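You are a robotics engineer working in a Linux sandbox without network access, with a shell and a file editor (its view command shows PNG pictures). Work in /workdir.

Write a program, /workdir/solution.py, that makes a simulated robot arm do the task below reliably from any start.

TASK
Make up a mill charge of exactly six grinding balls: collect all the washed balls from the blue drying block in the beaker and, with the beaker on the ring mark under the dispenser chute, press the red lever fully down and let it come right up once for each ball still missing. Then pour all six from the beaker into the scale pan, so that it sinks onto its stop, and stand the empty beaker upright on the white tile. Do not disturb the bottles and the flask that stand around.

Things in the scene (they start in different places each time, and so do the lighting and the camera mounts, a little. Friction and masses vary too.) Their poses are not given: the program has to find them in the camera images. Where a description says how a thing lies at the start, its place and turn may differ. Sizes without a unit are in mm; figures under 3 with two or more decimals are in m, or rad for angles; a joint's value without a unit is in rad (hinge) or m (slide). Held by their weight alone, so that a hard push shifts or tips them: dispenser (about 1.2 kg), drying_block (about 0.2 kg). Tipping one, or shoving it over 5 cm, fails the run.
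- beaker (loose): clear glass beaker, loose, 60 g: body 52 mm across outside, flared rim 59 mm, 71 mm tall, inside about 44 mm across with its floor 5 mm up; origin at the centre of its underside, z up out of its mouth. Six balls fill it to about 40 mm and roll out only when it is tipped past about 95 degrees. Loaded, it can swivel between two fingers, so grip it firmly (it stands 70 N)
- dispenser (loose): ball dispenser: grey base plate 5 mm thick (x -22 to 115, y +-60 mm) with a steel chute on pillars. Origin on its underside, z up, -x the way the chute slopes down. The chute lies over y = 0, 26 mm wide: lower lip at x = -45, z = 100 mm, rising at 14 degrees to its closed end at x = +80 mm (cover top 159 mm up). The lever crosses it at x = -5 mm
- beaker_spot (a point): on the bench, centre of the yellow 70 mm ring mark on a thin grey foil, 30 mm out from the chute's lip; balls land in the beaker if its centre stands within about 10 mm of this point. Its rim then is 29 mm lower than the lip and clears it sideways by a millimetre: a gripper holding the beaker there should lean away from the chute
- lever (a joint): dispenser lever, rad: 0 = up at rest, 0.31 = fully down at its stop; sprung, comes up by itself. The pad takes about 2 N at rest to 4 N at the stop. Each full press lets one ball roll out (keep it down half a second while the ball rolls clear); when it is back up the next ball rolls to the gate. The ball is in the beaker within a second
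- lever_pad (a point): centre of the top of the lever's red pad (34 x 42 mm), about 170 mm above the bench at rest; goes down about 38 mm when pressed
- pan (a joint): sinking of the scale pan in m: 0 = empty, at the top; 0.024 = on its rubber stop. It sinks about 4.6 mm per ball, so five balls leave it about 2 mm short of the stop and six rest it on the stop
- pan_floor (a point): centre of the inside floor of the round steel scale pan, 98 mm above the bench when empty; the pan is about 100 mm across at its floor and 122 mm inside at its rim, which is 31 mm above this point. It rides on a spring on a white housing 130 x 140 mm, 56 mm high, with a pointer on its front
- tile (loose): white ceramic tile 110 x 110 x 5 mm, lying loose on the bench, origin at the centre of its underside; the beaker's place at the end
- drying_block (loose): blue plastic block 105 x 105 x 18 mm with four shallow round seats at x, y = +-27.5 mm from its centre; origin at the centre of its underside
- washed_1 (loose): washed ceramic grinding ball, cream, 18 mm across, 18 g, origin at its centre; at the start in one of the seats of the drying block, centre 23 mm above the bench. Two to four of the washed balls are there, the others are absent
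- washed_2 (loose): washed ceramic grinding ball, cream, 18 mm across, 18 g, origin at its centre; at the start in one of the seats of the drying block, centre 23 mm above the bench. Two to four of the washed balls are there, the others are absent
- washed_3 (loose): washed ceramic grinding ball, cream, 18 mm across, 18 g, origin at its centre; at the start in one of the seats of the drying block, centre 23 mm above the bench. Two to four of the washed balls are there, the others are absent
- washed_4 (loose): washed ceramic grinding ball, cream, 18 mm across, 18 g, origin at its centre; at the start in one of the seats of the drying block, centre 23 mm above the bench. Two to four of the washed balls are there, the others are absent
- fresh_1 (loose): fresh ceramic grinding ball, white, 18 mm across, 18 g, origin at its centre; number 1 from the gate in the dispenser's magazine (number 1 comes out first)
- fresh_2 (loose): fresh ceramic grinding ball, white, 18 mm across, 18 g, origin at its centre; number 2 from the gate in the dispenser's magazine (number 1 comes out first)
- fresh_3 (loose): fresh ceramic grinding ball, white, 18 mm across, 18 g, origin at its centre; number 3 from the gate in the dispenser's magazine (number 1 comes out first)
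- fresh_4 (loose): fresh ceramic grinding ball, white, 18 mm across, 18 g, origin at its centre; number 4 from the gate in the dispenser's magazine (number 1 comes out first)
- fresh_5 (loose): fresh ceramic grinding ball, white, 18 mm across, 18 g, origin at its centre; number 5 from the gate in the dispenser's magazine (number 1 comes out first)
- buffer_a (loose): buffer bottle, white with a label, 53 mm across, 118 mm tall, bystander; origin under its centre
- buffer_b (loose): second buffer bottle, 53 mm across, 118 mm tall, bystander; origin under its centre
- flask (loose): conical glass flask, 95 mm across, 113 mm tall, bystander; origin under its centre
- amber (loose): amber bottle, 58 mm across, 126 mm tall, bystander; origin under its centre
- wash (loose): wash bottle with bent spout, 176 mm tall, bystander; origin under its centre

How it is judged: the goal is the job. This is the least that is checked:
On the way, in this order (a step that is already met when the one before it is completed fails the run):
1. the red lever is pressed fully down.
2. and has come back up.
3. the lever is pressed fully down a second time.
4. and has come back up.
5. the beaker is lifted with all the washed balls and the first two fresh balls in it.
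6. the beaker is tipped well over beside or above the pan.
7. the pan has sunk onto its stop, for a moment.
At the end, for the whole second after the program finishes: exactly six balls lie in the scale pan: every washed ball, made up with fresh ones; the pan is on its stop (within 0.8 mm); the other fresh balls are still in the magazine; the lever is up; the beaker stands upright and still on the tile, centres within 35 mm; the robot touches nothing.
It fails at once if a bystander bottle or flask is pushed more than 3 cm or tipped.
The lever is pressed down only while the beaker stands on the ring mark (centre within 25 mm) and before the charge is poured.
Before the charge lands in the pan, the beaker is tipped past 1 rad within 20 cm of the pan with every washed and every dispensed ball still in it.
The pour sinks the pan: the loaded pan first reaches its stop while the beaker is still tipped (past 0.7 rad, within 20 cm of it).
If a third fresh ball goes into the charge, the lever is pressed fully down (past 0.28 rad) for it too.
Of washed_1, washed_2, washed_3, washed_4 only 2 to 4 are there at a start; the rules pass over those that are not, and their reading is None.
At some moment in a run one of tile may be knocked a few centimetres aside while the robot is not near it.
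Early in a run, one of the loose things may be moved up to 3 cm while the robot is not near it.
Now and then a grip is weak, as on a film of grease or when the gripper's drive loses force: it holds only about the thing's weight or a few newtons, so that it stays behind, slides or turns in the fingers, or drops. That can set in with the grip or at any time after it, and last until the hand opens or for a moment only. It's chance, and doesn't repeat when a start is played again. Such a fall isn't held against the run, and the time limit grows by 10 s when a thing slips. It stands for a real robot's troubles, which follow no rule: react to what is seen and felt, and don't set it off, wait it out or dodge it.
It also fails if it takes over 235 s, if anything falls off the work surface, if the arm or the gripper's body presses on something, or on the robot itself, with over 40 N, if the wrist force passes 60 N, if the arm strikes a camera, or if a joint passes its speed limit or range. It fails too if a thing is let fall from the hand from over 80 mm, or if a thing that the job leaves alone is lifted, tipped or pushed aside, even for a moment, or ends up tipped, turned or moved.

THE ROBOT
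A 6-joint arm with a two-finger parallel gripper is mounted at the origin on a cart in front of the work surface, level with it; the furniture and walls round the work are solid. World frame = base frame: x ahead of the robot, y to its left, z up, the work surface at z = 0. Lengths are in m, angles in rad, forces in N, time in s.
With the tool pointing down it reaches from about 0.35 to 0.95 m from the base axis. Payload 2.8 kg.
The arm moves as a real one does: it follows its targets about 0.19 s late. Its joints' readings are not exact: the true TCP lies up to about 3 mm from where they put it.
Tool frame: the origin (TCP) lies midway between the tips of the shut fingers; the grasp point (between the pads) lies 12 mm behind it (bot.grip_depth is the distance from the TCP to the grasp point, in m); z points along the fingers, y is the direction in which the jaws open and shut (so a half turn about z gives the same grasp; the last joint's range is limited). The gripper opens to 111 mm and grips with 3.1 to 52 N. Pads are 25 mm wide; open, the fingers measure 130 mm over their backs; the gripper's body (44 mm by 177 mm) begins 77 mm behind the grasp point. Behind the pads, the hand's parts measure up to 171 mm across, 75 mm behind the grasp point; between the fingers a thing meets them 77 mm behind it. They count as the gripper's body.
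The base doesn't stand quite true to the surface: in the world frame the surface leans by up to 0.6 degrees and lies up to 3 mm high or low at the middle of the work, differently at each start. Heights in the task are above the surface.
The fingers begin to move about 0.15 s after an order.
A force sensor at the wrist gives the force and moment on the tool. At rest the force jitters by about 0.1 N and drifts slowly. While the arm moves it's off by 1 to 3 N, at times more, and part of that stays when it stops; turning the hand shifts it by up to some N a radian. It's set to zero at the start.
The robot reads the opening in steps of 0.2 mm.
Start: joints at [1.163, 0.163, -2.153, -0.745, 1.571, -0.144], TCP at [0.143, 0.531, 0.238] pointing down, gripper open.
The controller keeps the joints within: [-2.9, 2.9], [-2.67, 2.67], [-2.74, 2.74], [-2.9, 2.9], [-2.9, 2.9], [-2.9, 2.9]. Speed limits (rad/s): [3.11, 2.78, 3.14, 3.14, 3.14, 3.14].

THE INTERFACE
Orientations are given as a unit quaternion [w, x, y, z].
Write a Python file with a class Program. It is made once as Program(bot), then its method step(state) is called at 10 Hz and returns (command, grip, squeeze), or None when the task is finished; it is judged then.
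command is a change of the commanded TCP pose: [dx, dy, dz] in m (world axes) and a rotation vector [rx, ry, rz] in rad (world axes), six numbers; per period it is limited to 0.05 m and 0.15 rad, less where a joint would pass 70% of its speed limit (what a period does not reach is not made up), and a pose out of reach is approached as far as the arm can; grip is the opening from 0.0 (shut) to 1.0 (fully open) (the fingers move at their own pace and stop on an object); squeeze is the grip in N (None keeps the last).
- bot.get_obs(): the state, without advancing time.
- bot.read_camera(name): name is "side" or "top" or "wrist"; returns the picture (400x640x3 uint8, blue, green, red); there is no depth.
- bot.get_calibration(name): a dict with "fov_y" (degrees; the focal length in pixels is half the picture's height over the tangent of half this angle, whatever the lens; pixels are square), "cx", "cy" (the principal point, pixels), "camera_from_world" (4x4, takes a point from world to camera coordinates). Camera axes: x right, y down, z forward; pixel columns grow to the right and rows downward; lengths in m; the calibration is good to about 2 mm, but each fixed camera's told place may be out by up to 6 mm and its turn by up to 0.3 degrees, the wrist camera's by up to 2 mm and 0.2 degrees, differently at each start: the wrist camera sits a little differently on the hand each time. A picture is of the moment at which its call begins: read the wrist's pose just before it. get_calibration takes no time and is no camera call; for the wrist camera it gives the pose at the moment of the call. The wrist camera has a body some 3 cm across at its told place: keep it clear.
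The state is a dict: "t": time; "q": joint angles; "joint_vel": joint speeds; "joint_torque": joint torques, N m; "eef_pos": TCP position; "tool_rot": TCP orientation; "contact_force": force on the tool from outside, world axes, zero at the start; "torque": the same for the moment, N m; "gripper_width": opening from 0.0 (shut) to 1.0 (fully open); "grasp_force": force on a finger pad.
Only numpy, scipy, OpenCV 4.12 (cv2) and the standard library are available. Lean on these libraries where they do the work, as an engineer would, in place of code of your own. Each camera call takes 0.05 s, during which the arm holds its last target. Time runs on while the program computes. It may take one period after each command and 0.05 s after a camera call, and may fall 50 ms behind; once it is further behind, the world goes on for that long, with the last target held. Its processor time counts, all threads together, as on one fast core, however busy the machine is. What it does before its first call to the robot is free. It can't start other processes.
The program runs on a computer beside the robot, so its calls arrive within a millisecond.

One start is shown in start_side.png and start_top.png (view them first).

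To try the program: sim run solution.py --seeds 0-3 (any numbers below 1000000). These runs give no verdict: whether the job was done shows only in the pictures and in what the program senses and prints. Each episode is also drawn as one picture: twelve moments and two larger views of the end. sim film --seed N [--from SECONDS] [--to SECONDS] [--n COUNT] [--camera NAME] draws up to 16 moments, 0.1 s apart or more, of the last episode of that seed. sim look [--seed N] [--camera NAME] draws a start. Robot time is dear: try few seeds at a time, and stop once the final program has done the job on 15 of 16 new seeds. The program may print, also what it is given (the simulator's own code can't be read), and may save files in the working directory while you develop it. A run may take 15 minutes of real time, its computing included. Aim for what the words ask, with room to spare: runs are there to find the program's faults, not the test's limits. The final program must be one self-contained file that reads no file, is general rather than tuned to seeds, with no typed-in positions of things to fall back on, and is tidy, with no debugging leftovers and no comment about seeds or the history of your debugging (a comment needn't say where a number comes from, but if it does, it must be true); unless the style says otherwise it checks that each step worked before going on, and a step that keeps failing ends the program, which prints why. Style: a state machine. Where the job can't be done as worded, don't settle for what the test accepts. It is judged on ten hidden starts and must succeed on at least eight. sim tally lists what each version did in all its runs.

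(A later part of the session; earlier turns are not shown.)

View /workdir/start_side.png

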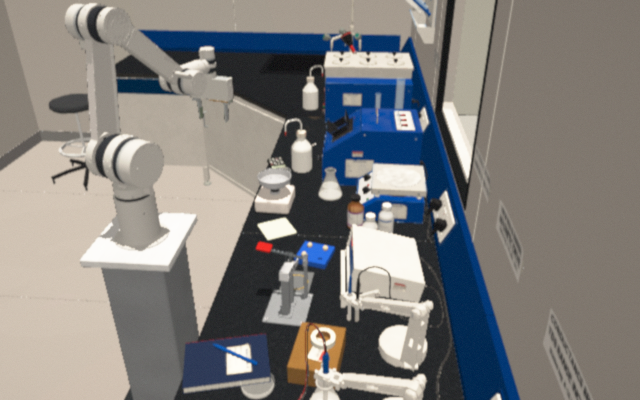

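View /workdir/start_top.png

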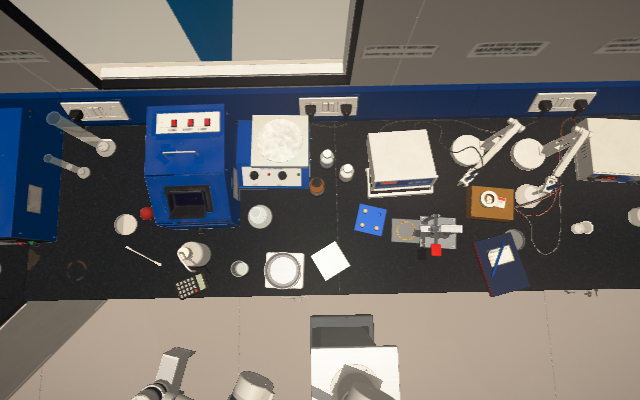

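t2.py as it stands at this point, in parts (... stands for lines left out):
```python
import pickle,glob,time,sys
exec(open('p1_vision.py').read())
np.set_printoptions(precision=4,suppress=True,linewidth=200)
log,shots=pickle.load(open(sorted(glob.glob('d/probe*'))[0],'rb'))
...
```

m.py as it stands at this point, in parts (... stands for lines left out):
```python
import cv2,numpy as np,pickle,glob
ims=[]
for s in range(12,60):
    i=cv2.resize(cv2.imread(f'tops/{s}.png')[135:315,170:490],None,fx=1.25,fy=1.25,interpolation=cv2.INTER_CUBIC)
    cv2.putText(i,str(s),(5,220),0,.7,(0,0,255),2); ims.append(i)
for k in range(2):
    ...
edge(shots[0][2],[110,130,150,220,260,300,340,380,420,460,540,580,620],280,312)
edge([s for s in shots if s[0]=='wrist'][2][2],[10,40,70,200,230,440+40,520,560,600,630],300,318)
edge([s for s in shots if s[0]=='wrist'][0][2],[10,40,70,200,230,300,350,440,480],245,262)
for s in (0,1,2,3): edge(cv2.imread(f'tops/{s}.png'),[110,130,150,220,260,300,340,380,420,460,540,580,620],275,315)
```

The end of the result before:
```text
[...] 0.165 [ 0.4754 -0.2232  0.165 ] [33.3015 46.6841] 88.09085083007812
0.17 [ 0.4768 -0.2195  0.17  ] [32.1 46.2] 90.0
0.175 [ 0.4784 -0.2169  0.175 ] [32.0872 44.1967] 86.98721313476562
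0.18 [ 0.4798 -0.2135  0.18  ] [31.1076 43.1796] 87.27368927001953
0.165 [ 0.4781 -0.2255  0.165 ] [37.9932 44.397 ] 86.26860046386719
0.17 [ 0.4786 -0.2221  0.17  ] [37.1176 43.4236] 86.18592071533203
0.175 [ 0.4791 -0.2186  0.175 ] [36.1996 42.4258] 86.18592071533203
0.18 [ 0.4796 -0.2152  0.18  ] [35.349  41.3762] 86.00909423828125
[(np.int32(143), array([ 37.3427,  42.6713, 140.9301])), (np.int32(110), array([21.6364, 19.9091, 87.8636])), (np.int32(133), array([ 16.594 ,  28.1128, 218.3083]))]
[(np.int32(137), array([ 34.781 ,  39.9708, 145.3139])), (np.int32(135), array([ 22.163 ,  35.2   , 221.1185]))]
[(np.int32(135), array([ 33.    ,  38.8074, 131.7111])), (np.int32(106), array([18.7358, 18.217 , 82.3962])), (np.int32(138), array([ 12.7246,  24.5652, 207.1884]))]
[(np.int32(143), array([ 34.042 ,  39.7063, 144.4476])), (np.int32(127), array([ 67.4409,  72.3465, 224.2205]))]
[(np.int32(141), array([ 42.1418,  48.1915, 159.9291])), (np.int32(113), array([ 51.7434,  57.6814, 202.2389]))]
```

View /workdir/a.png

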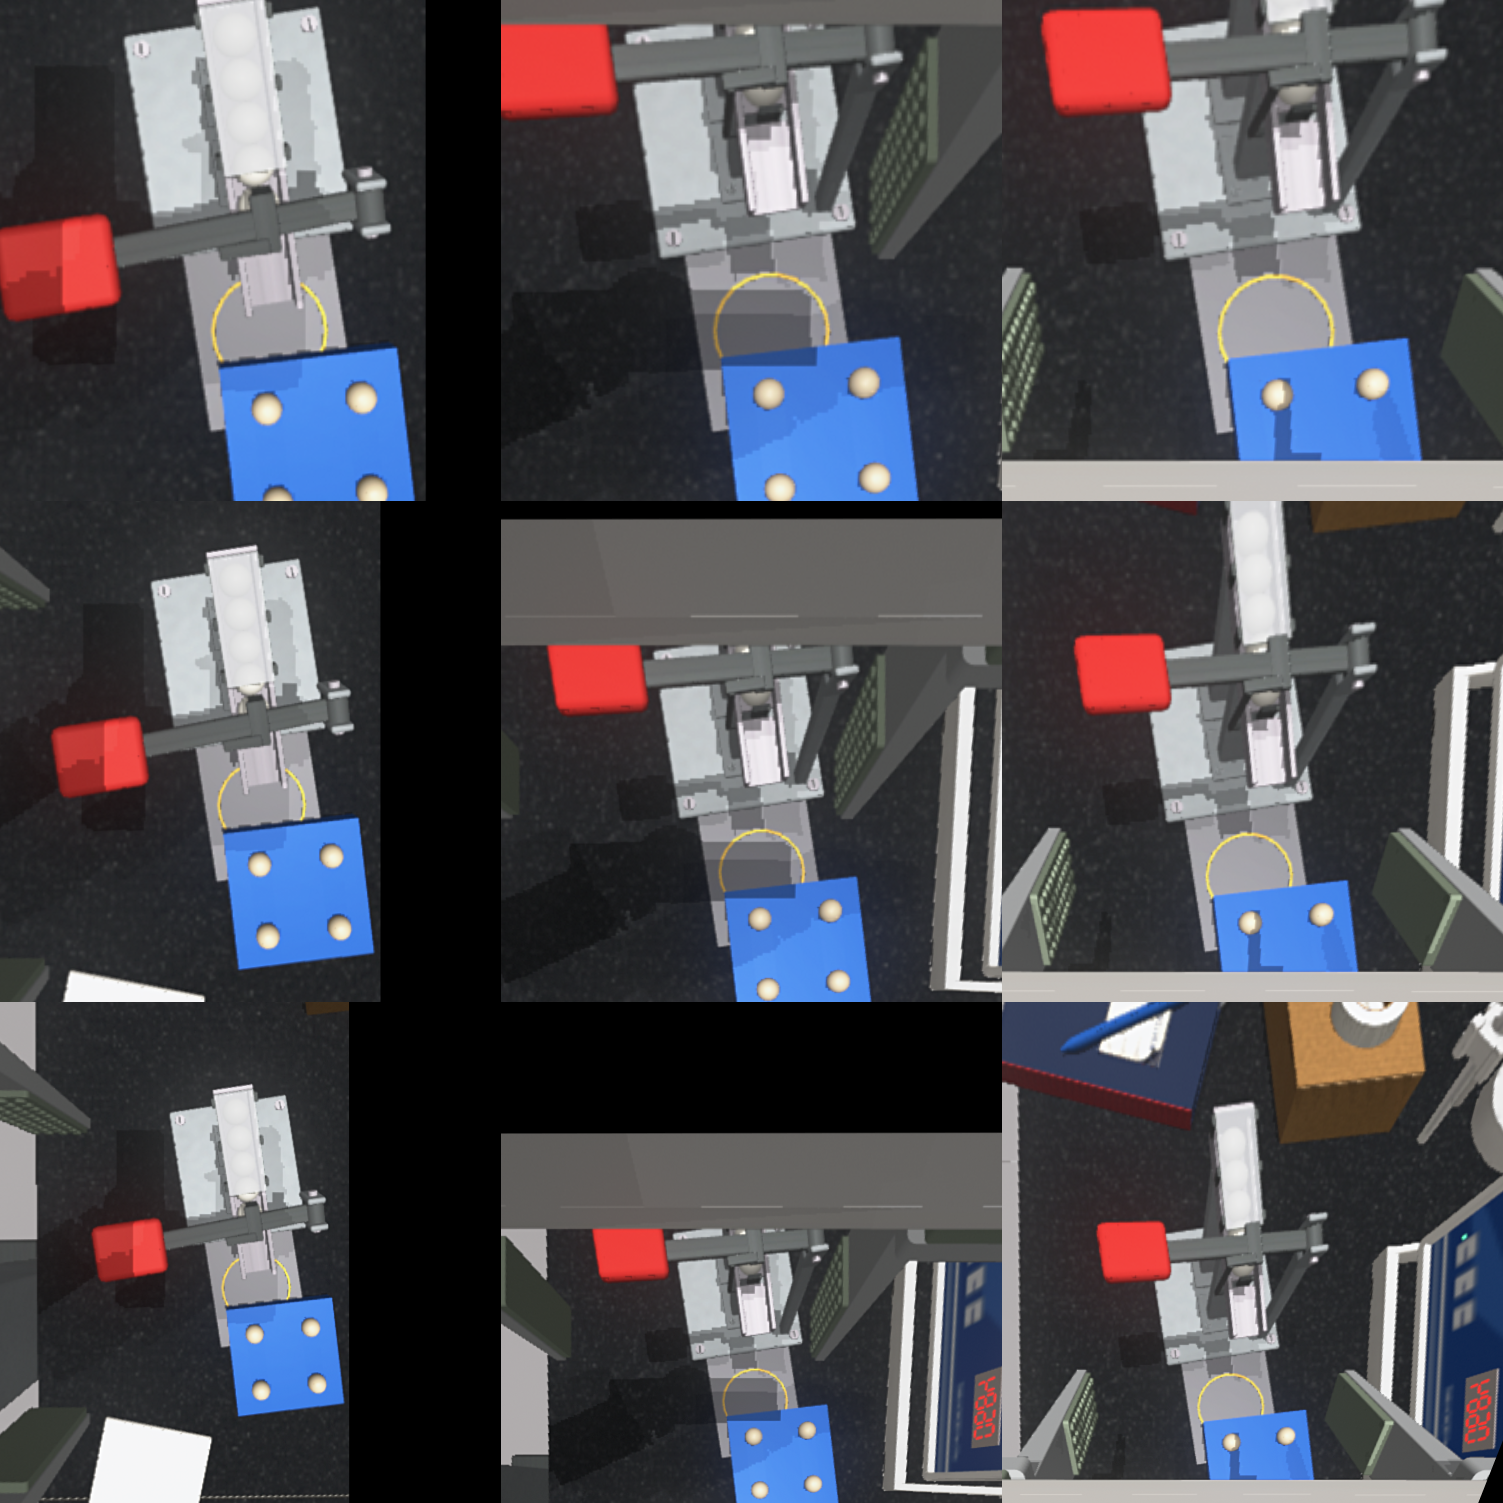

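```bash
cd /workdir; python3 - <<'E'
s=open('p1_vision.py').read()
s=s.replace("[0.070, -0.080]","[0.062, -0.0765]").replace("0.0283, 0.070","0.0276, 0.070").replace("filled > 0.92","filled > 0.6")
s=s.replace("np.clip((red - 1.5 * np.maximum(blue, green) - 10) / 50, 0, 1)","np.clip((red - np.maximum(blue, green) - 40) / 120, 0, 1)")
s=s.replace("box(0.056, 0.084, 0.0, 0.056, 0.0, 0.175)","box(0.048, 0.095, 0.0, 0.056, 0.0, 0.175)").replace("box(0.053, 0.087, -0.102, 0.0, 0.150, 0.175)","box(0.044, 0.080, -0.100, 0.0, 0.150, 0.177)")
i=s.index("def spot_mark")
s=s[:i]+'''def spot_mark(view):
    """The ring mark in the top picture, from a red pad and the way foil and base plate lie to it."""
    things = things_mask(view).astype(np.float32)
    plane = work_plane(PAD_H)
    red = plane.draw(view, redness(view))
    patches = plane.band_mean(red, 0, 0.018) - plane.band_mean(red, 0.03, 0.04)
    x, y = np.mgrid[0.0:0.215:0.005, -0.085:0.086:0.005].reshape(2, -1, 1)
    inside = ((np.abs(y) < np.where(x < 0.053, 0.045, 0.06)) & (x < 0.19)).ravel()

    def match(mark):
        seen = view.sample(things, mark.at(x, y))
        return seen[inside].mean() - seen[~inside].mean()
    marks = [Solid(Solid(pad, 0.0, yaw=yaw).at(*-PAD_FROM_MARK, -PAD_H), 0.0, yaw=yaw, radius=RING_R)
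             for pad, score in plane.peaks(patches, 2) if score > 0.3 for yaw in np.arange(-np.pi, np.pi, 0.04)]
    return max(marks, key=match, default=None)


def measure_patch(view, feature, guess, reach):
    """The smallest rectangle round the largest patch of a feature near guess: centre, sides, turn."""
    plane = Plane.around(guess, reach, 0.0005)
    patch = (plane.draw(view, feature) > 0.5).astype(np.uint8)
    outlines, _ = cv2.findContours(patch, cv2.RETR_EXTERNAL, cv2.CHAIN_APPROX_SIMPLE)
    if not outlines:
        return guess, np.zeros(2), 0.0
    centre, sides, turn = cv2.minAreaRect(max(outlines, key=cv2.contourArea))
    return plane.point(*centre), np.array(sides) * plane.step, np.radians(turn)


def seated_balls(view, block):
    """The centres of the balls in the drying block's seats."""
    pale = 1 - blueness(view)
    balls = []
    for i in (-1, 1):
        for j in (-1, 1):
            centre, sides, _ = measure_patch(view, pale, block.at(i * SEAT_OFFSET, j * SEAT_OFFSET, BALL_Z), 0.016)
            seen = view.sample(warmth(view), circle(centre, 0.005, 12))
            if sides.min() > 0.013 and np.median(seen) > -20:
                balls.append(centre)
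    return balls
'''
s=s.replace('''def bright_lines''','''def warmth(view):
    blue, _, red = channels(view)
    return red - blue


def bright_lines''')
s=s.replace('''        return self.point(*cell), value
''','''        return self.point(*cell), value

    def peaks(self, score, count, apart=0.04):
        score, found = score.copy(), []
        for _ in range(count):
            found.append(self.peak(score))
            cv2.circle(score, cv2.minMaxLoc(score)[3], round(apart / self.step), float(score.min()), -1)
        return found
''')
a=s.index("    score *= floor.draw(view, free)"); b=s.index("def spot_mark")
s=s[:a]+"    return [point * [1, 1, 0] for point, _ in floor.peaks(score * floor.draw(view, free), 3)]\n\n\n"+s[b:]
open('p1_vision.py','w').write(s)
E
cat > p2_plan.py <<'E'


# ---------------------------------------------------------------- the arm and what is in its way

OPENING, BODY_BACK = 0.111, 0.088
SHOULDER_H, UPPER_ARM, FOREARM, WRIST_LINK, WRIST_SIDE, HAND = 0.2974, 0.4162, 0.3506, 0.2192, 0.0791, 0.2319
EYE = np.array([0.072, 0.019, -0.162])      # the wrist camera in the tool frame
TCP = np.zeros(3)


@dataclass(frozen=True)
class Pose:
    """A tool pose with level jaws. The camera is on the side of the hand that yaw points to;
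    a positive lean swings the fingers that way, so that the hand leans back from it."""
    pos: np.ndarray
    yaw: float
    lean: float = 0.0

    @classmethod
    def placing(cls, offset, point, yaw, lean=0.0):
        """The pose that brings an offset in the tool frame to a point, within the last joint's range."""
        yaw = bearing(point) + wrap(yaw - bearing(point))
        return cls(point - cls(point, yaw, lean).axes @ offset, yaw, lean)

    @property
    def axes(self):
        ahead, c, s = heading(self.yaw), np.cos(self.lean), np.sin(self.lean)
        return np.column_stack([c * ahead + s * UP, heading(self.yaw - np.pi / 2), s * ahead - c * UP])

    def at(self, offset):
        return self.pos + offset @ self.axes.T

    def shifted(self, vector):
        return replace(self, pos=self.pos + vector)

    def at_height(self, z):
        return self.shifted((z - self.pos[2]) * UP)

    def toward(self, other, share, pivot=TCP):
        """A pose on the way to another, on which the pivot travels in a straight line."""
        yaw, lean = self.yaw + share * (other.yaw - self.yaw), self.lean + share * (other.lean - self.lean)
        point = self.at(pivot) + share * (other.at(pivot) - self.at(pivot))
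        return Pose(point - Pose(point, yaw, lean).axes @ pivot, yaw, lean)


# How the beaker sits in the hand: its origin in the tool frame, and the lean that makes it upright.
Hold = namedtuple("Hold", "base lean")


def carrying(hold, place, yaw, tilt=0.0):
    """The pose that has the held beaker's origin at place, its mouth tipped by tilt towards yaw."""
    return Pose.placing(hold.base, place, yaw, hold.lean - tilt)


def beaker_point(hold, ahead, up):
    """A point in the held beaker's middle plane, in the tool frame."""
    return hold.base + np.array([ahead, 0, up]) @ Pose(TCP, 0.0, hold.lean).axes


def arm_for(pose):
    """The elbow, the two wrist joints' places, and whether the arm takes the pose with room to spare."""
    x, _, z = pose.axes.T
    wrist = pose.pos - HAND * z
    turn = bearing(wrist) - np.arcsin(min(WRIST_SIDE / np.hypot(*wrist[:2]), 1))
    out, side = heading(turn), heading(turn + np.pi / 2)
    pitch = np.arctan2(-z[2], z @ out)
    link = np.sin(pitch) * out + np.cos(pitch) * UP
    joint = wrist - WRIST_LINK * link
    ahead, above = joint @ out, joint[2] - SHOULDER_H
    span = np.hypot(ahead, above)
    rise = np.arctan2(above, ahead) + np.arccos(
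        np.clip((UPPER_ARM ** 2 + span ** 2 - FOREARM ** 2) / (2 * UPPER_ARM * span), -1, 1))
    elbow = SHOULDER_H * UP + UPPER_ARM * (np.cos(rise) * out + np.sin(rise) * UP)
    roll = np.arctan2(x @ np.cross(z, link), x @ link)
    easy = (0.21 < span < 0.72 and ahead > 0.17 and joint[2] > 0.12 and abs(z @ side) < 0.95
            and abs(roll) < 2.7 and 0.9 < pitch < 2.6)
    return elbow, joint, wrist, easy


def hand_spheres(opening, hold):
    """Rows of x, y, z, radius in the tool frame that cover the hand, its camera and its load."""
    rows = [(x, side * (opening / 2 + r), z, r) for side in (-1, 1) for x in (-0.008, 0.008)
            for z, r in ((-0.005, 0.005), (-0.03, 0.006), (-0.055, 0.008), (-0.075, 0.010))]
    rows += [(0, y, z, 0.027) for y in np.linspace(-0.07, 0.07, 7) for z in (-0.108, -0.14)]
    rows += [(0, 0, z, 0.04) for z in (-0.19, -0.23, -0.27)] + [(*EYE, 0.022)]
    if hold:
        rows += [(*beaker_point(hold, ahead, up) + [0, side, 0], 0.012)
                 for ahead, side, _ in circle(TCP, 0.017, 8) for up in (0.01, 0.036, 0.061)]
    return np.array(rows)


class Scene:
    """Where the things are, and how far the robot would be from them."""
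    SMALL, TALL, FURNITURE = 0.13, 0.18, 0.33   # heights allowed for clutter of growing footprint

    def __init__(self):
        self.pan = self.housing = self.mark = self.block = self.tile = self.beaker = None
        self.things = None      # the top picture's things_mask, kept from before where the arm hides it
        self.clutter = []       # (height, map of the distance to the clutter of that height)
        self.grid = work_plane(0.0)

    def solids(self):
        found = {"pan": [Solid(self.pan, PAN_H, radius=PAN_R + 0.002), self.housing],
                 "dispenser": dispenser_solids(self.mark),
                 "block": [self.block, replace(self.block, height=BALL_Z + BALL_R, size=(0.073, 0.073))]}
        if self.tile is not None:
            found["tile"] = [self.tile]
        if self.beaker is not None:
            found["beaker"] = [Solid(self.beaker, BEAKER_H, radius=RIM_R)]
        return found

    def known_pixels(self, view):
        foil = Solid(self.mark.pos, 0.0, (0.12, 0.10), self.mark.yaw)
        solids = [foil] + [solid for group in self.solids().values() for solid in group]
        return view.silhouette([solid.outline() for solid in solids])

    def map_clutter(self, view, hidden, offset):
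        """Map everything else that stands on the bench; offset corrects the top camera's error."""
        fresh = things_mask(view)
        bench = self.grid.draw(view, 1 - fresh) if self.things is None else None
        if bench is not None:
            _, labels, stats, _ = cv2.connectedComponentsWithStats(cv2.morphologyEx(bench, cv2.MORPH_OPEN, disc(5)))
            top = np.uint8(labels == 1 + stats[1:, cv2.CC_STAT_AREA].argmax())
            self.bench = cv2.fillConvexPoly(np.zeros_like(top), cv2.convexHull(cv2.findNonZero(top)), 1)
            self.bench[:, np.flatnonzero(self.bench.any(0)).mean().astype(int):] = 1
            self.bench = cv2.erode(self.bench, disc(7))
        fresh &= 1 - cv2.dilate(self.known_pixels(view), disc(7))
        self.things = fresh if self.things is None else np.where(hidden, self.things, fresh)
        taken = cv2.morphologyEx(self.grid.draw(view, self.things) & self.bench, cv2.MORPH_OPEN, disc(3))
        taken = np.uint8(ndimage.binary_fill_holes(cv2.morphologyEx(taken, cv2.MORPH_CLOSE, disc(3))))
        _, labels, stats, _ = cv2.connectedComponentsWithStats(cv2.morphologyEx(taken, cv2.MORPH_OPEN, disc(11)))
        wide = stats[:, 2:4].max(1) * self.grid.step > 0.11
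        layers = ((self.SMALL, taken), (self.TALL, wide[labels] & (labels > 0)),
                  (self.FURNITURE, cv2.morphologyEx(taken, cv2.MORPH_OPEN, disc(57))))
        self.clutter = [(height, cv2.distanceTransform(np.uint8(mask == 0), cv2.DIST_L2, 5) * self.grid.step
                         - cv2.distanceTransform(np.uint8(mask), cv2.DIST_L2, 5) * self.grid.step)
                        for height, mask in layers]

    def gap(self, points, ignore=()):
        gaps = [solid.gap(points) for name, group in self.solids().items() if name not in ignore for solid in group]
        gaps += [np.maximum(self.grid.lookup(distance, points), points[..., 2] - height)
                 for height, distance in self.clutter]
        return np.min(gaps, axis=0)

    def clearance(self, poses, opening, hold=None, ignore=()):
        """The least gap between the robot and the things over some poses; far below zero if out of reach."""
        spheres = hand_spheres(opening, hold)
        points = []
        for pose in poses:
            _, joint, wrist, easy = arm_for(pose)
            if not easy:
                return -1.0
            points.append(np.vstack([pose.at(spheres[:, :3]), np.linspace(joint, wrist, 5)]))
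        radii = np.r_[spheres[:, 3], 0.06, [0.04] * 4]
        return (self.gap(np.array(points), ignore) - radii).min()

    def roomiest(self, options, start, opening, hold=None, ignore=(), enough=0.03):
        """Of some options (lists of poses), the one with most room, the nearer turn breaking ties."""
        def effort(poses):
            return 0.003 * abs(poses[0].yaw - start.yaw)
        best, best_value, best_room = None, -np.inf, -1.0
        for poses in sorted(options, key=effort):
            if enough - effort(poses) <= best_value:
                break
            room = self.clearance(poses, opening, hold, ignore)
            value = min(room, enough) - effort(poses)
            if value > best_value:
                best, best_value, best_room = poses, value, room
        return best, best_room

    def route(self, start, goal, opening, hold=None):
        """Up, across and down: the lowest crossing that has room, or else the roomiest."""
        steps = 4 + int(flat_distance(start.pos, goal.pos) / 0.025 + abs(start.yaw - goal.yaw) / 0.25)
        best, best_room = None, -np.inf
        for z in np.arange(min(start.pos[2], goal.pos[2]), 0.34, 0.015):
            first, last = (pose.at_height(max(z, pose.pos[2])) for pose in (start, goal))
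            room = self.clearance([first.toward(last, s) for s in np.linspace(0, 1, steps)], opening, hold)
            if room > best_room + 0.002:
                best, best_room = [first, last, goal], room
            if room > 0.018:
                break
        return best


YAWS = np.arange(-np.pi, np.pi, np.pi / 12)
E
cat > t3.py <<'E'
import pickle,glob,time,sys
exec(open('p1_vision.py').read()+open('p2_plan.py').read())
np.set_printoptions(precision=3,suppress=True,linewidth=200)
log,shots=pickle.load(open(sorted(glob.glob('d/probe*'))[0],'rb'))
cal=shots[0][1]
ims=[]
def hold(lean,h=.043):
    p=Pose.placing(np.array([0,0,-.0115]),np.array([.5,0,h]),0,lean); return Hold((np.array([.5,0,0])-p.pos)@p.axes,lean)
for s in range(60):
    v=View(cal,cv2.imread(f'tops/{s}.png')); t=time.time(); S=Scene()
    S.pan,ps=spot_pan(v)
    S.housing,hs=match_box(v,things_mask(v).astype(np.float32),Plane.around(S.pan+HOUSING_H*UP,.13,.004),HOUSING_SIZE,HOUSING_H,.08)
    S.mark=spot_mark(v)
    S.block,bs=match_box(v,blueness(v),work_plane(BLOCK_H),(BLOCK_SIZE,)*2,BLOCK_H,.1)
    free=1-v.silhouette([o.outline() for g in S.solids().values() for o in g]).astype(np.float32)
    S.tile,ts=match_box(v,whiteness(v)*free,work_plane(TILE_H),(TILE_SIZE,)*2,TILE_H,.1)
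    bk=spot_beakers(v,free); S.beaker=min(bk,key=lambda b:b[0]>.7)
    S.map_clutter(v,None,0); t1=time.time()
    st=Pose(np.array([.5,0,.2]),0)
    out=[]
    def R(o,*a,**k):
        p,r=S.roomiest(o,st,*a,**k); out.append('%4d(%4d,%2d)'%(r*1000,np.degrees(p[0].yaw),np.degrees(p[0].lean)))
    R([[carrying(hold(l,.047),S.beaker,y)] for y in YAWS for l in (.25,.5)],.076,ignore=('beaker',))
    b0=S.beaker; S.beaker=S.mark.pos
    for i in(-1,1):
        for j in (-1,1): R([[Pose.placing(TCP,S.block.at(i*.0275,j*.0275,.02),y)] for y in YAWS],.036,ignore=('block','beaker','tile'))
    h=hold(np.radians(48))
    R([[carrying(h,S.mark.pos,S.mark.yaw+d,t) for t in (0,-.2)] for d in np.arange(-.6,.61,.15)],.076,ignore=('beaker','block','tile'))
    S.beaker=None
    R([[Pose.placing(beaker_point(h,RIM_R,BEAKER_H),S.pan-.015*heading(y)+UP*(PAN_H+.01+max(0,.071*np.cos(t))),y,h.lean-t) for t in (0,.8,1.4,1.7,2.0)] for y in YAWS],.052,ignore=('pan',))
    R([[carrying(h,S.tile.pos+.005*UP,y)] for y in YAWS],.076,ignore=('tile',))
    print(s,round(t1-t,2),round(time.time()-t1,2),np.round([ps,hs],2),*out)
    im=cv2.resize(v.image,None,fx=1.25,fy=1.25); S.beaker=b0
    for o in [o for g in S.solids().values() for o in g]+[S.mark]: cv2.polylines(im,[cv2.convexHull((v.project(o.outline())*1.25).astype(np.int32))],True,(0,255,0))
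    for (h,d),c in zip(S.clutter,[(0,255,255),(255,0,255),(0,0,255)]):
        for k in cv2.findContours(np.uint8(d<0),cv2.RETR_LIST,cv2.CHAIN_APPROX_NONE)[0]:
            cv2.polylines(im,[(v.project(np.array([S.grid.point(*q) for q in k[:,0]]))*1.25).astype(np.int32)],True,c)
    im=im[169:394,212:612].copy(); cv2.putText(im,str(s),(5,220),0,.7,(0,0,255),2); ims.append(im)
for k in range(2):
    a=ims[k*30:k*30+30]
    cv2.imwrite(f'm{k}.png',np.vstack([np.hstack(a[i:i+5]) for i in range(0,30,5)]))
E
python3 t3.py
```

View /workdir/m0.png

View /workdir/m1.png

```text
0 0.34 0.04 [0.45 0.75]   28(  90,28)   29(   0, 0)   60(   0, 0)   15( -29, 0)   29(  15, 0)   34( -95,48)   54( -44,48)   36( -59,48)
1 0.32 0.03 [0.49 0.79]   39(   0,14)   33(   0, 0)   36( -89, 0)   29(  75, 0)   25(   0, 0)   20(-100,48)   40( -44,48)   48(  60,48)
2 0.32 0.02 [0.43 0.72]   45(   0,28)   36(   0, 0)   33(   0, 0)   35( -14, 0)   83(   0, 0)   32(-102,48)   44( -44,48)   53(  60,48)
3 0.32 0.04 [0.46 0.72]   17(  45,28)   95(   0, 0)   46(   0, 0)   58(   0, 0)   44(   0, 0)   32( -92,48)   58( -44,48)   53( -74,48)
4 0.31 0.06 [0.54 0.75]   20( -44,14)   27(-149, 0)   36(  60, 0)   37( 135, 0)   33(   0, 0)   33( -93,48)   62( -44,48)   33( 120,48)
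5 0.31 0.03 [0.55 0.78]   33(   0,14)   36( -14, 0)   38(   0, 0)   40( -44, 0)   45(   0, 0)   27(-102,48)   55( -59,48)   26( -74,48)
6 0.32 0.05 [0.5  0.76]   15(  75,14)   31( 120, 0)   45(   0, 0)   23(  15, 0)   29( -14, 0)   34( -91,48)   44( -44,48)   34(  60,48)
7 0.31 0.04 [0.54 0.76]   52(   0,14)   32(-164, 0)   29(  15, 0)   14(-165, 0)   36( -29, 0)   18(-114,48)   31( -59,48)   44(  60,48)
8 0.32 0.02 [0.54 0.83]   40(   0,14)   26( 135, 0)   29(   0, 0)   29(   0, 0)   55(   0, 0)   20(-103,48)   91( -59,48)   65(  75,48)
9 0.3 0.03 [0.5  0.76]   55(   0,14)   33(  15, 0)   45(   0, 0)   29(  15, 0)   41(   0, 0)   22(-101,48)   48( -59,48)    9(  75,48)
10 0.31 0.02 [0.48 0.8 ]   30(  30,28)   29(   0, 0)   45(   0, 0)   29(   0, 0)   38( -14, 0)   32( -99,48)   58( -44,48)   49( -74,48)
11 0.32 0.03 [0.37 0.73]   31( -44,14)   22( -14, 0)   53(   0, 0)   29(  15, 0)   35(   0, 0)   34( -98,48)   39( -44,48)   32( -74,48)
12 0.32 0.02 [0.52 0.79]   58(   0,14)   59(   0, 0)   44(   0, 0)   29(   0, 0)   29(   0, 0)   32(-104,48)   39( -59,48)   44(  45,48)
13 0.33 0.03 [0.51 0.73]   58(   0,14)   36( -14, 0)   45(   0, 0)   29(  45, 0)   37(   0, 0)  -16(-108,48)  100( -59,48)   15(-119,48)
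14 0.32 0.03 [0.52 0.75]   30(  60,14)   61(   0, 0)   80(   0, 0)   85(   0, 0)   52(   0, 0)   32( -90,48)   58( -44,48)   30(  90,48)
15 0.33 0.03 [0.52 0.77]   36(  15,28)   29(   0, 0)   40(   0, 0)   29( -14, 0)   42( -59, 0)   18(-104,48)   50( -59,48)   25( -59,48)
16 0.33 0.05 [0.53 0.77]   15(  15,14)   36(  75, 0)   34(   0, 0)   41(  75, 0)   46(   0, 0)   -6( -99,48)   61( -44,48)   56(  60,48)
17 0.33 0.02 [0.54 0.67]   37( -14,28)   29(   0, 0)   29(   0, 0)   29( -29, 0)   35(  15, 0)   26(-103,48)   58( -59,48)   30(  60,48)
18 0.33 0.02 [0.5  0.77]   47(   0,14)   44(   0, 0)   39(   0, 0)   45(   0, 0)   45(   0, 0)   32(-102,48)   44( -59,48)   24(  90,48)
19 0.32 0.03 [0.49 0.73]   30( -29,14)   68(   0, 0)   45(   0, 0)   44(   0, 0)   42(   0, 0)  -31( -95,48)   19( 105,48)   32(  60,48)
20 0.32 0.03 [0.41 0.78]   26(  15,28)   46(   0, 0)   42(   0, 0)   56(   0, 0)   29(   0, 0)   -8( -92,48)   58( -44,48)   53(  90,48)
21 0.31 0.04 [0.52 0.7 ]   46(   0,14)   29(  75, 0)   31(  30, 0)   23(  30, 0)   29(   0, 0)   23( -95,48)   55( -44,48)    6( 120,48)
22 0.32 0.05 [0.5  0.73]   59(   0,14)   32(   0, 0)   35( -44, 0)   28( 120, 0)   28(   0, 0)    9(-110,48)   16( -59,48)   17(  60,48)
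23 0.32 0.03 [0.37 0.69]   37(  75,28)   47(   0, 0)   43( -29, 0)   46(   0, 0)   29(   0, 0)   32( -99,48)   58( -44,48)   44(  75,48)
24 0.32 0.05 [0.53 0.75]   35(  30,28)   15(  90, 0)   29( -44, 0)   23(  75, 0)   36(  30, 0)   26( -95,48)   58( -44,48)   53(  60,48)
25 0.32 0.03 [0.36 0.73]   29(  60,14)   45(   0, 0)   29( -14, 0)   37(   0, 0)   31(  30, 0)   34( -91,48)   57( -44,48)   53( -74,48)
26 0.33 0.03 [0.53 0.75]   38( -29,28)   29(   0, 0)   33( -44, 0)   29(   0, 0)   29(   0, 0)   26( -99,48)   94( -59,48)   32(-149,48)
27 0.33 0.03 [0.54 0.77]   44( -44,28)   29(   0, 0)   43(   0, 0)   29(   0, 0)   30(   0, 0)  -15( -91,48)   58( -44,48)   43(  60,48)
28 0.33 0.04 [0.54 0.76]   41(   0,14)   15(  60, 0)   21(  75, 0)   40(  30, 0)   30( -44, 0)   34( -95,48)   58( -44,48)   32( 105,48)
29 0.31 0.04 [0.54 0.8 ]   30(  90,14)   44(   0, 0)   29(  45, 0)   33( -14, 0)   34( -74, 0)   20(-119,48)   48( -59,48)   21( -44,48)
30 0.33 0.04 [0.44 0.78]   43(  30,28)   34(   0, 0)   38(  15, 0)   29( -59, 0)   39( -59, 0)   32( -95,48)   23( -89,48)   56( -74,48)
31 0.33 0.02 [0.54 0.75]   48(   0,14)   51(   0, 0)   38(   0, 0)   29(   0, 0)   29(   0, 0)    6( -88,48)   58( -44,48)   58(  60,48)
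32 0.33 0.02 [0.57 0.74]   63(   0,14)   29(   0, 0)   45(   0, 0)   29( -14, 0)   29( -44, 0)   26(-106,48)   77( -59,48)   55(  45,48)
33 0.33 0.04 [0.54 0.78]   35(  30,28)   28(-165, 0)   39( -14, 0)   21( 135, 0)   29(  15, 0)   26(-108,48)   63( -59,48)   44(  60,48)
34 0.33 0.04 [0.48 0.77]   36(  60,28)   29(   0, 0)   38(   0, 0)   29(   0, 0)   32(   0, 0)   20(-105,48)   12( -59,48)    3(  75,48)
35 0.33 0.02 [0.51 0.73]   45(   0,14)   30( -29, 0)   46(   0, 0)   36(   0, 0)   40(   0, 0)   20( -94,48)   58( -59,48)    4(  90,48)
36 0.33 0.02 [0.5 0.7]   36( -44,14)   29(   0, 0)   43(   0, 0)   39(   0, 0)   45(   0, 0)   32( -99,48)   49( -44,48)   53(  75,48)
37 0.33 0.02 [0.51 0.73]   57(   0,14)   37(   0, 0)   31( -59, 0)   32(   0, 0)   29( -14, 0)   32( -90,48)   44( -44,48)   53( -74,48)
38 0.32 0.03 [0.51 0.76]   58(   0,14)   37(  45, 0)   36(  75, 0)   39(   0, 0)   31(  15, 0)   32( -95,48)   30( -74,48)   57( -59,48)
39 0.33 0.05 [0.49 0.77]    5(  60,14)   45(   0, 0)   31( -44, 0)   29(   0, 0)   35( -74, 0)   27( -97,48)   56( -44,48)   49( -74,48)
40 0.34 0.04 [0.48 0.75]   38(  60,14)   28( -74, 0)   41(   0, 0)   29(   0, 0)   52(   0, 0)   33( -89,48)   58( -44,48)   26( 120,48)
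41 0.33 0.02 [0.48 0.75]   36(   0,14)   82(   0, 0)   82(   0, 0)  101(   0, 0)  137(   0, 0)   20(-107,48)   55( -44,48)   53(  60,48)
42 0.32 0.04 [0.48 0.79]   15(  75,14)   38( -29, 0)   68(   0, 0)   34(  15, 0)   45(   0, 0)   26(-101,48)   31( -44,48)   15(  90,48)
43 0.33 0.03 [0.55 0.74]   29(   0,28)   32( 135, 0)   46(   0, 0)   28(  30, 0)   33(   0, 0)   20(-103,48)   89( -59,48)   66(  45,48)
44 0.32 0.04 [0.43 0.75]   16(  60,14)   29(   0, 0)   81(   0, 0)   29(   0, 0)   50(   0, 0)   20(-103,48)   41( -44,48)   60(  45,48)
45 0.32 0.04 [0.37 0.65]   30(  90,14)   34( -44, 0)   46(   0, 0)   59(   0, 0)   61(   0, 0)   26(-101,48)   85( -59,48)   15( 120,48)
46 0.32 0.03 [0.54 0.7 ]   31( -89,14)   31(  15, 0)   32(  15, 0)   47(   0, 0)   31( -14, 0)   15(-118,48)   44( -44,48)   46(  45,48)
47 0.31 0.03 [0.52 0.77]   30( -44,28)   31(   0, 0)   34(   0, 0)   20(  15, 0)   29( -14, 0)   32(-102,48)   58( -44,48)   45(  60,48)
48 0.32 0.05 [0.52 0.78]   58(   0,14)   32( 105, 0)   25( -74, 0)   12( -44, 0)   16( -89, 0)  -10( -90,48)   55( -59,48)   29( -89,48)
49 0.32 0.03 [0.52 0.76]   37(   0,14)   34( -44, 0)   57(   0, 0)   24(-165, 0)   29(   0, 0)   18( -95,48)   40( -44,48)   53(  90,48)
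50 0.31 0.04 [0.49 0.75]   55(   0,14)   17(-165, 0)   30( -14, 0)   24( 135, 0)   37(  45, 0)   20(-103,48)   38( -74,48)   32(  45,48)
51 0.32 0.02 [0.55 0.76]   34(   0,28)   38(   0, 0)   38(   0, 0)   29(   0, 0)   30(   0, 0)  -11( -93,48)   81( -59,48)   37(  60,48)
52 0.31 0.03 [0.35 0.82]   48(   0,14)   29(  15, 0)   39( -14, 0)   13(  75, 0)   27(   0, 0)   34( -95,48)   68( -59,48)   41( -74,48)
53 0.31 0.03 [0.51 0.8 ]   67(   0,14)   30( 135, 0)   32(   0, 0)   28(  15, 0)   34( -14, 0)  -17( -96,48)   63( -59,48)   71(  75,48)
54 0.31 0.04 [0.48 0.71]   21(  75,14)   31(   0, 0)   85(   0, 0)   31(   0, 0)   62(   0, 0)   18( -86,48)   48( -44,48)   31( -59,48)
55 0.31 0.04 [0.55 0.68]   57(   0,14)   31(   0, 0)   33(   0, 0)   16( 120, 0)   27(  15, 0)   15(-116,48)   60( -59,48)    3(  45,48)
56 0.31 0.05 [0.47 0.81]   33(  75,28)   29(   0, 0)   31(   0, 0)    9(   0, 0)   20(   0, 0)   20(-105,48)   77( -59,48)   12(  75,48)
57 0.32 0.04 [0.51 0.75]   26(  45,28)   34( -44, 0)   39(   0, 0)   44(   0, 0)   86(   0, 0)  -29( -99,48)   32( -59,48)   38( -59,48)
58 0.32 0.05 [0.49 0.74]   20(  75,28)   28( 135, 0)   30(   0, 0)   32( -74, 0)   44(   0, 0)   32( -99,48)   55( -44,48)   47(  75,48)
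59 0.32 0.02 [0.57 0.7 ]   37(  15,14)   29(   0, 0)   38(   0, 0)   29(   0, 0)   45(   0, 0)   26(-103,48)  117( -59,48)   40(-149,48)
```

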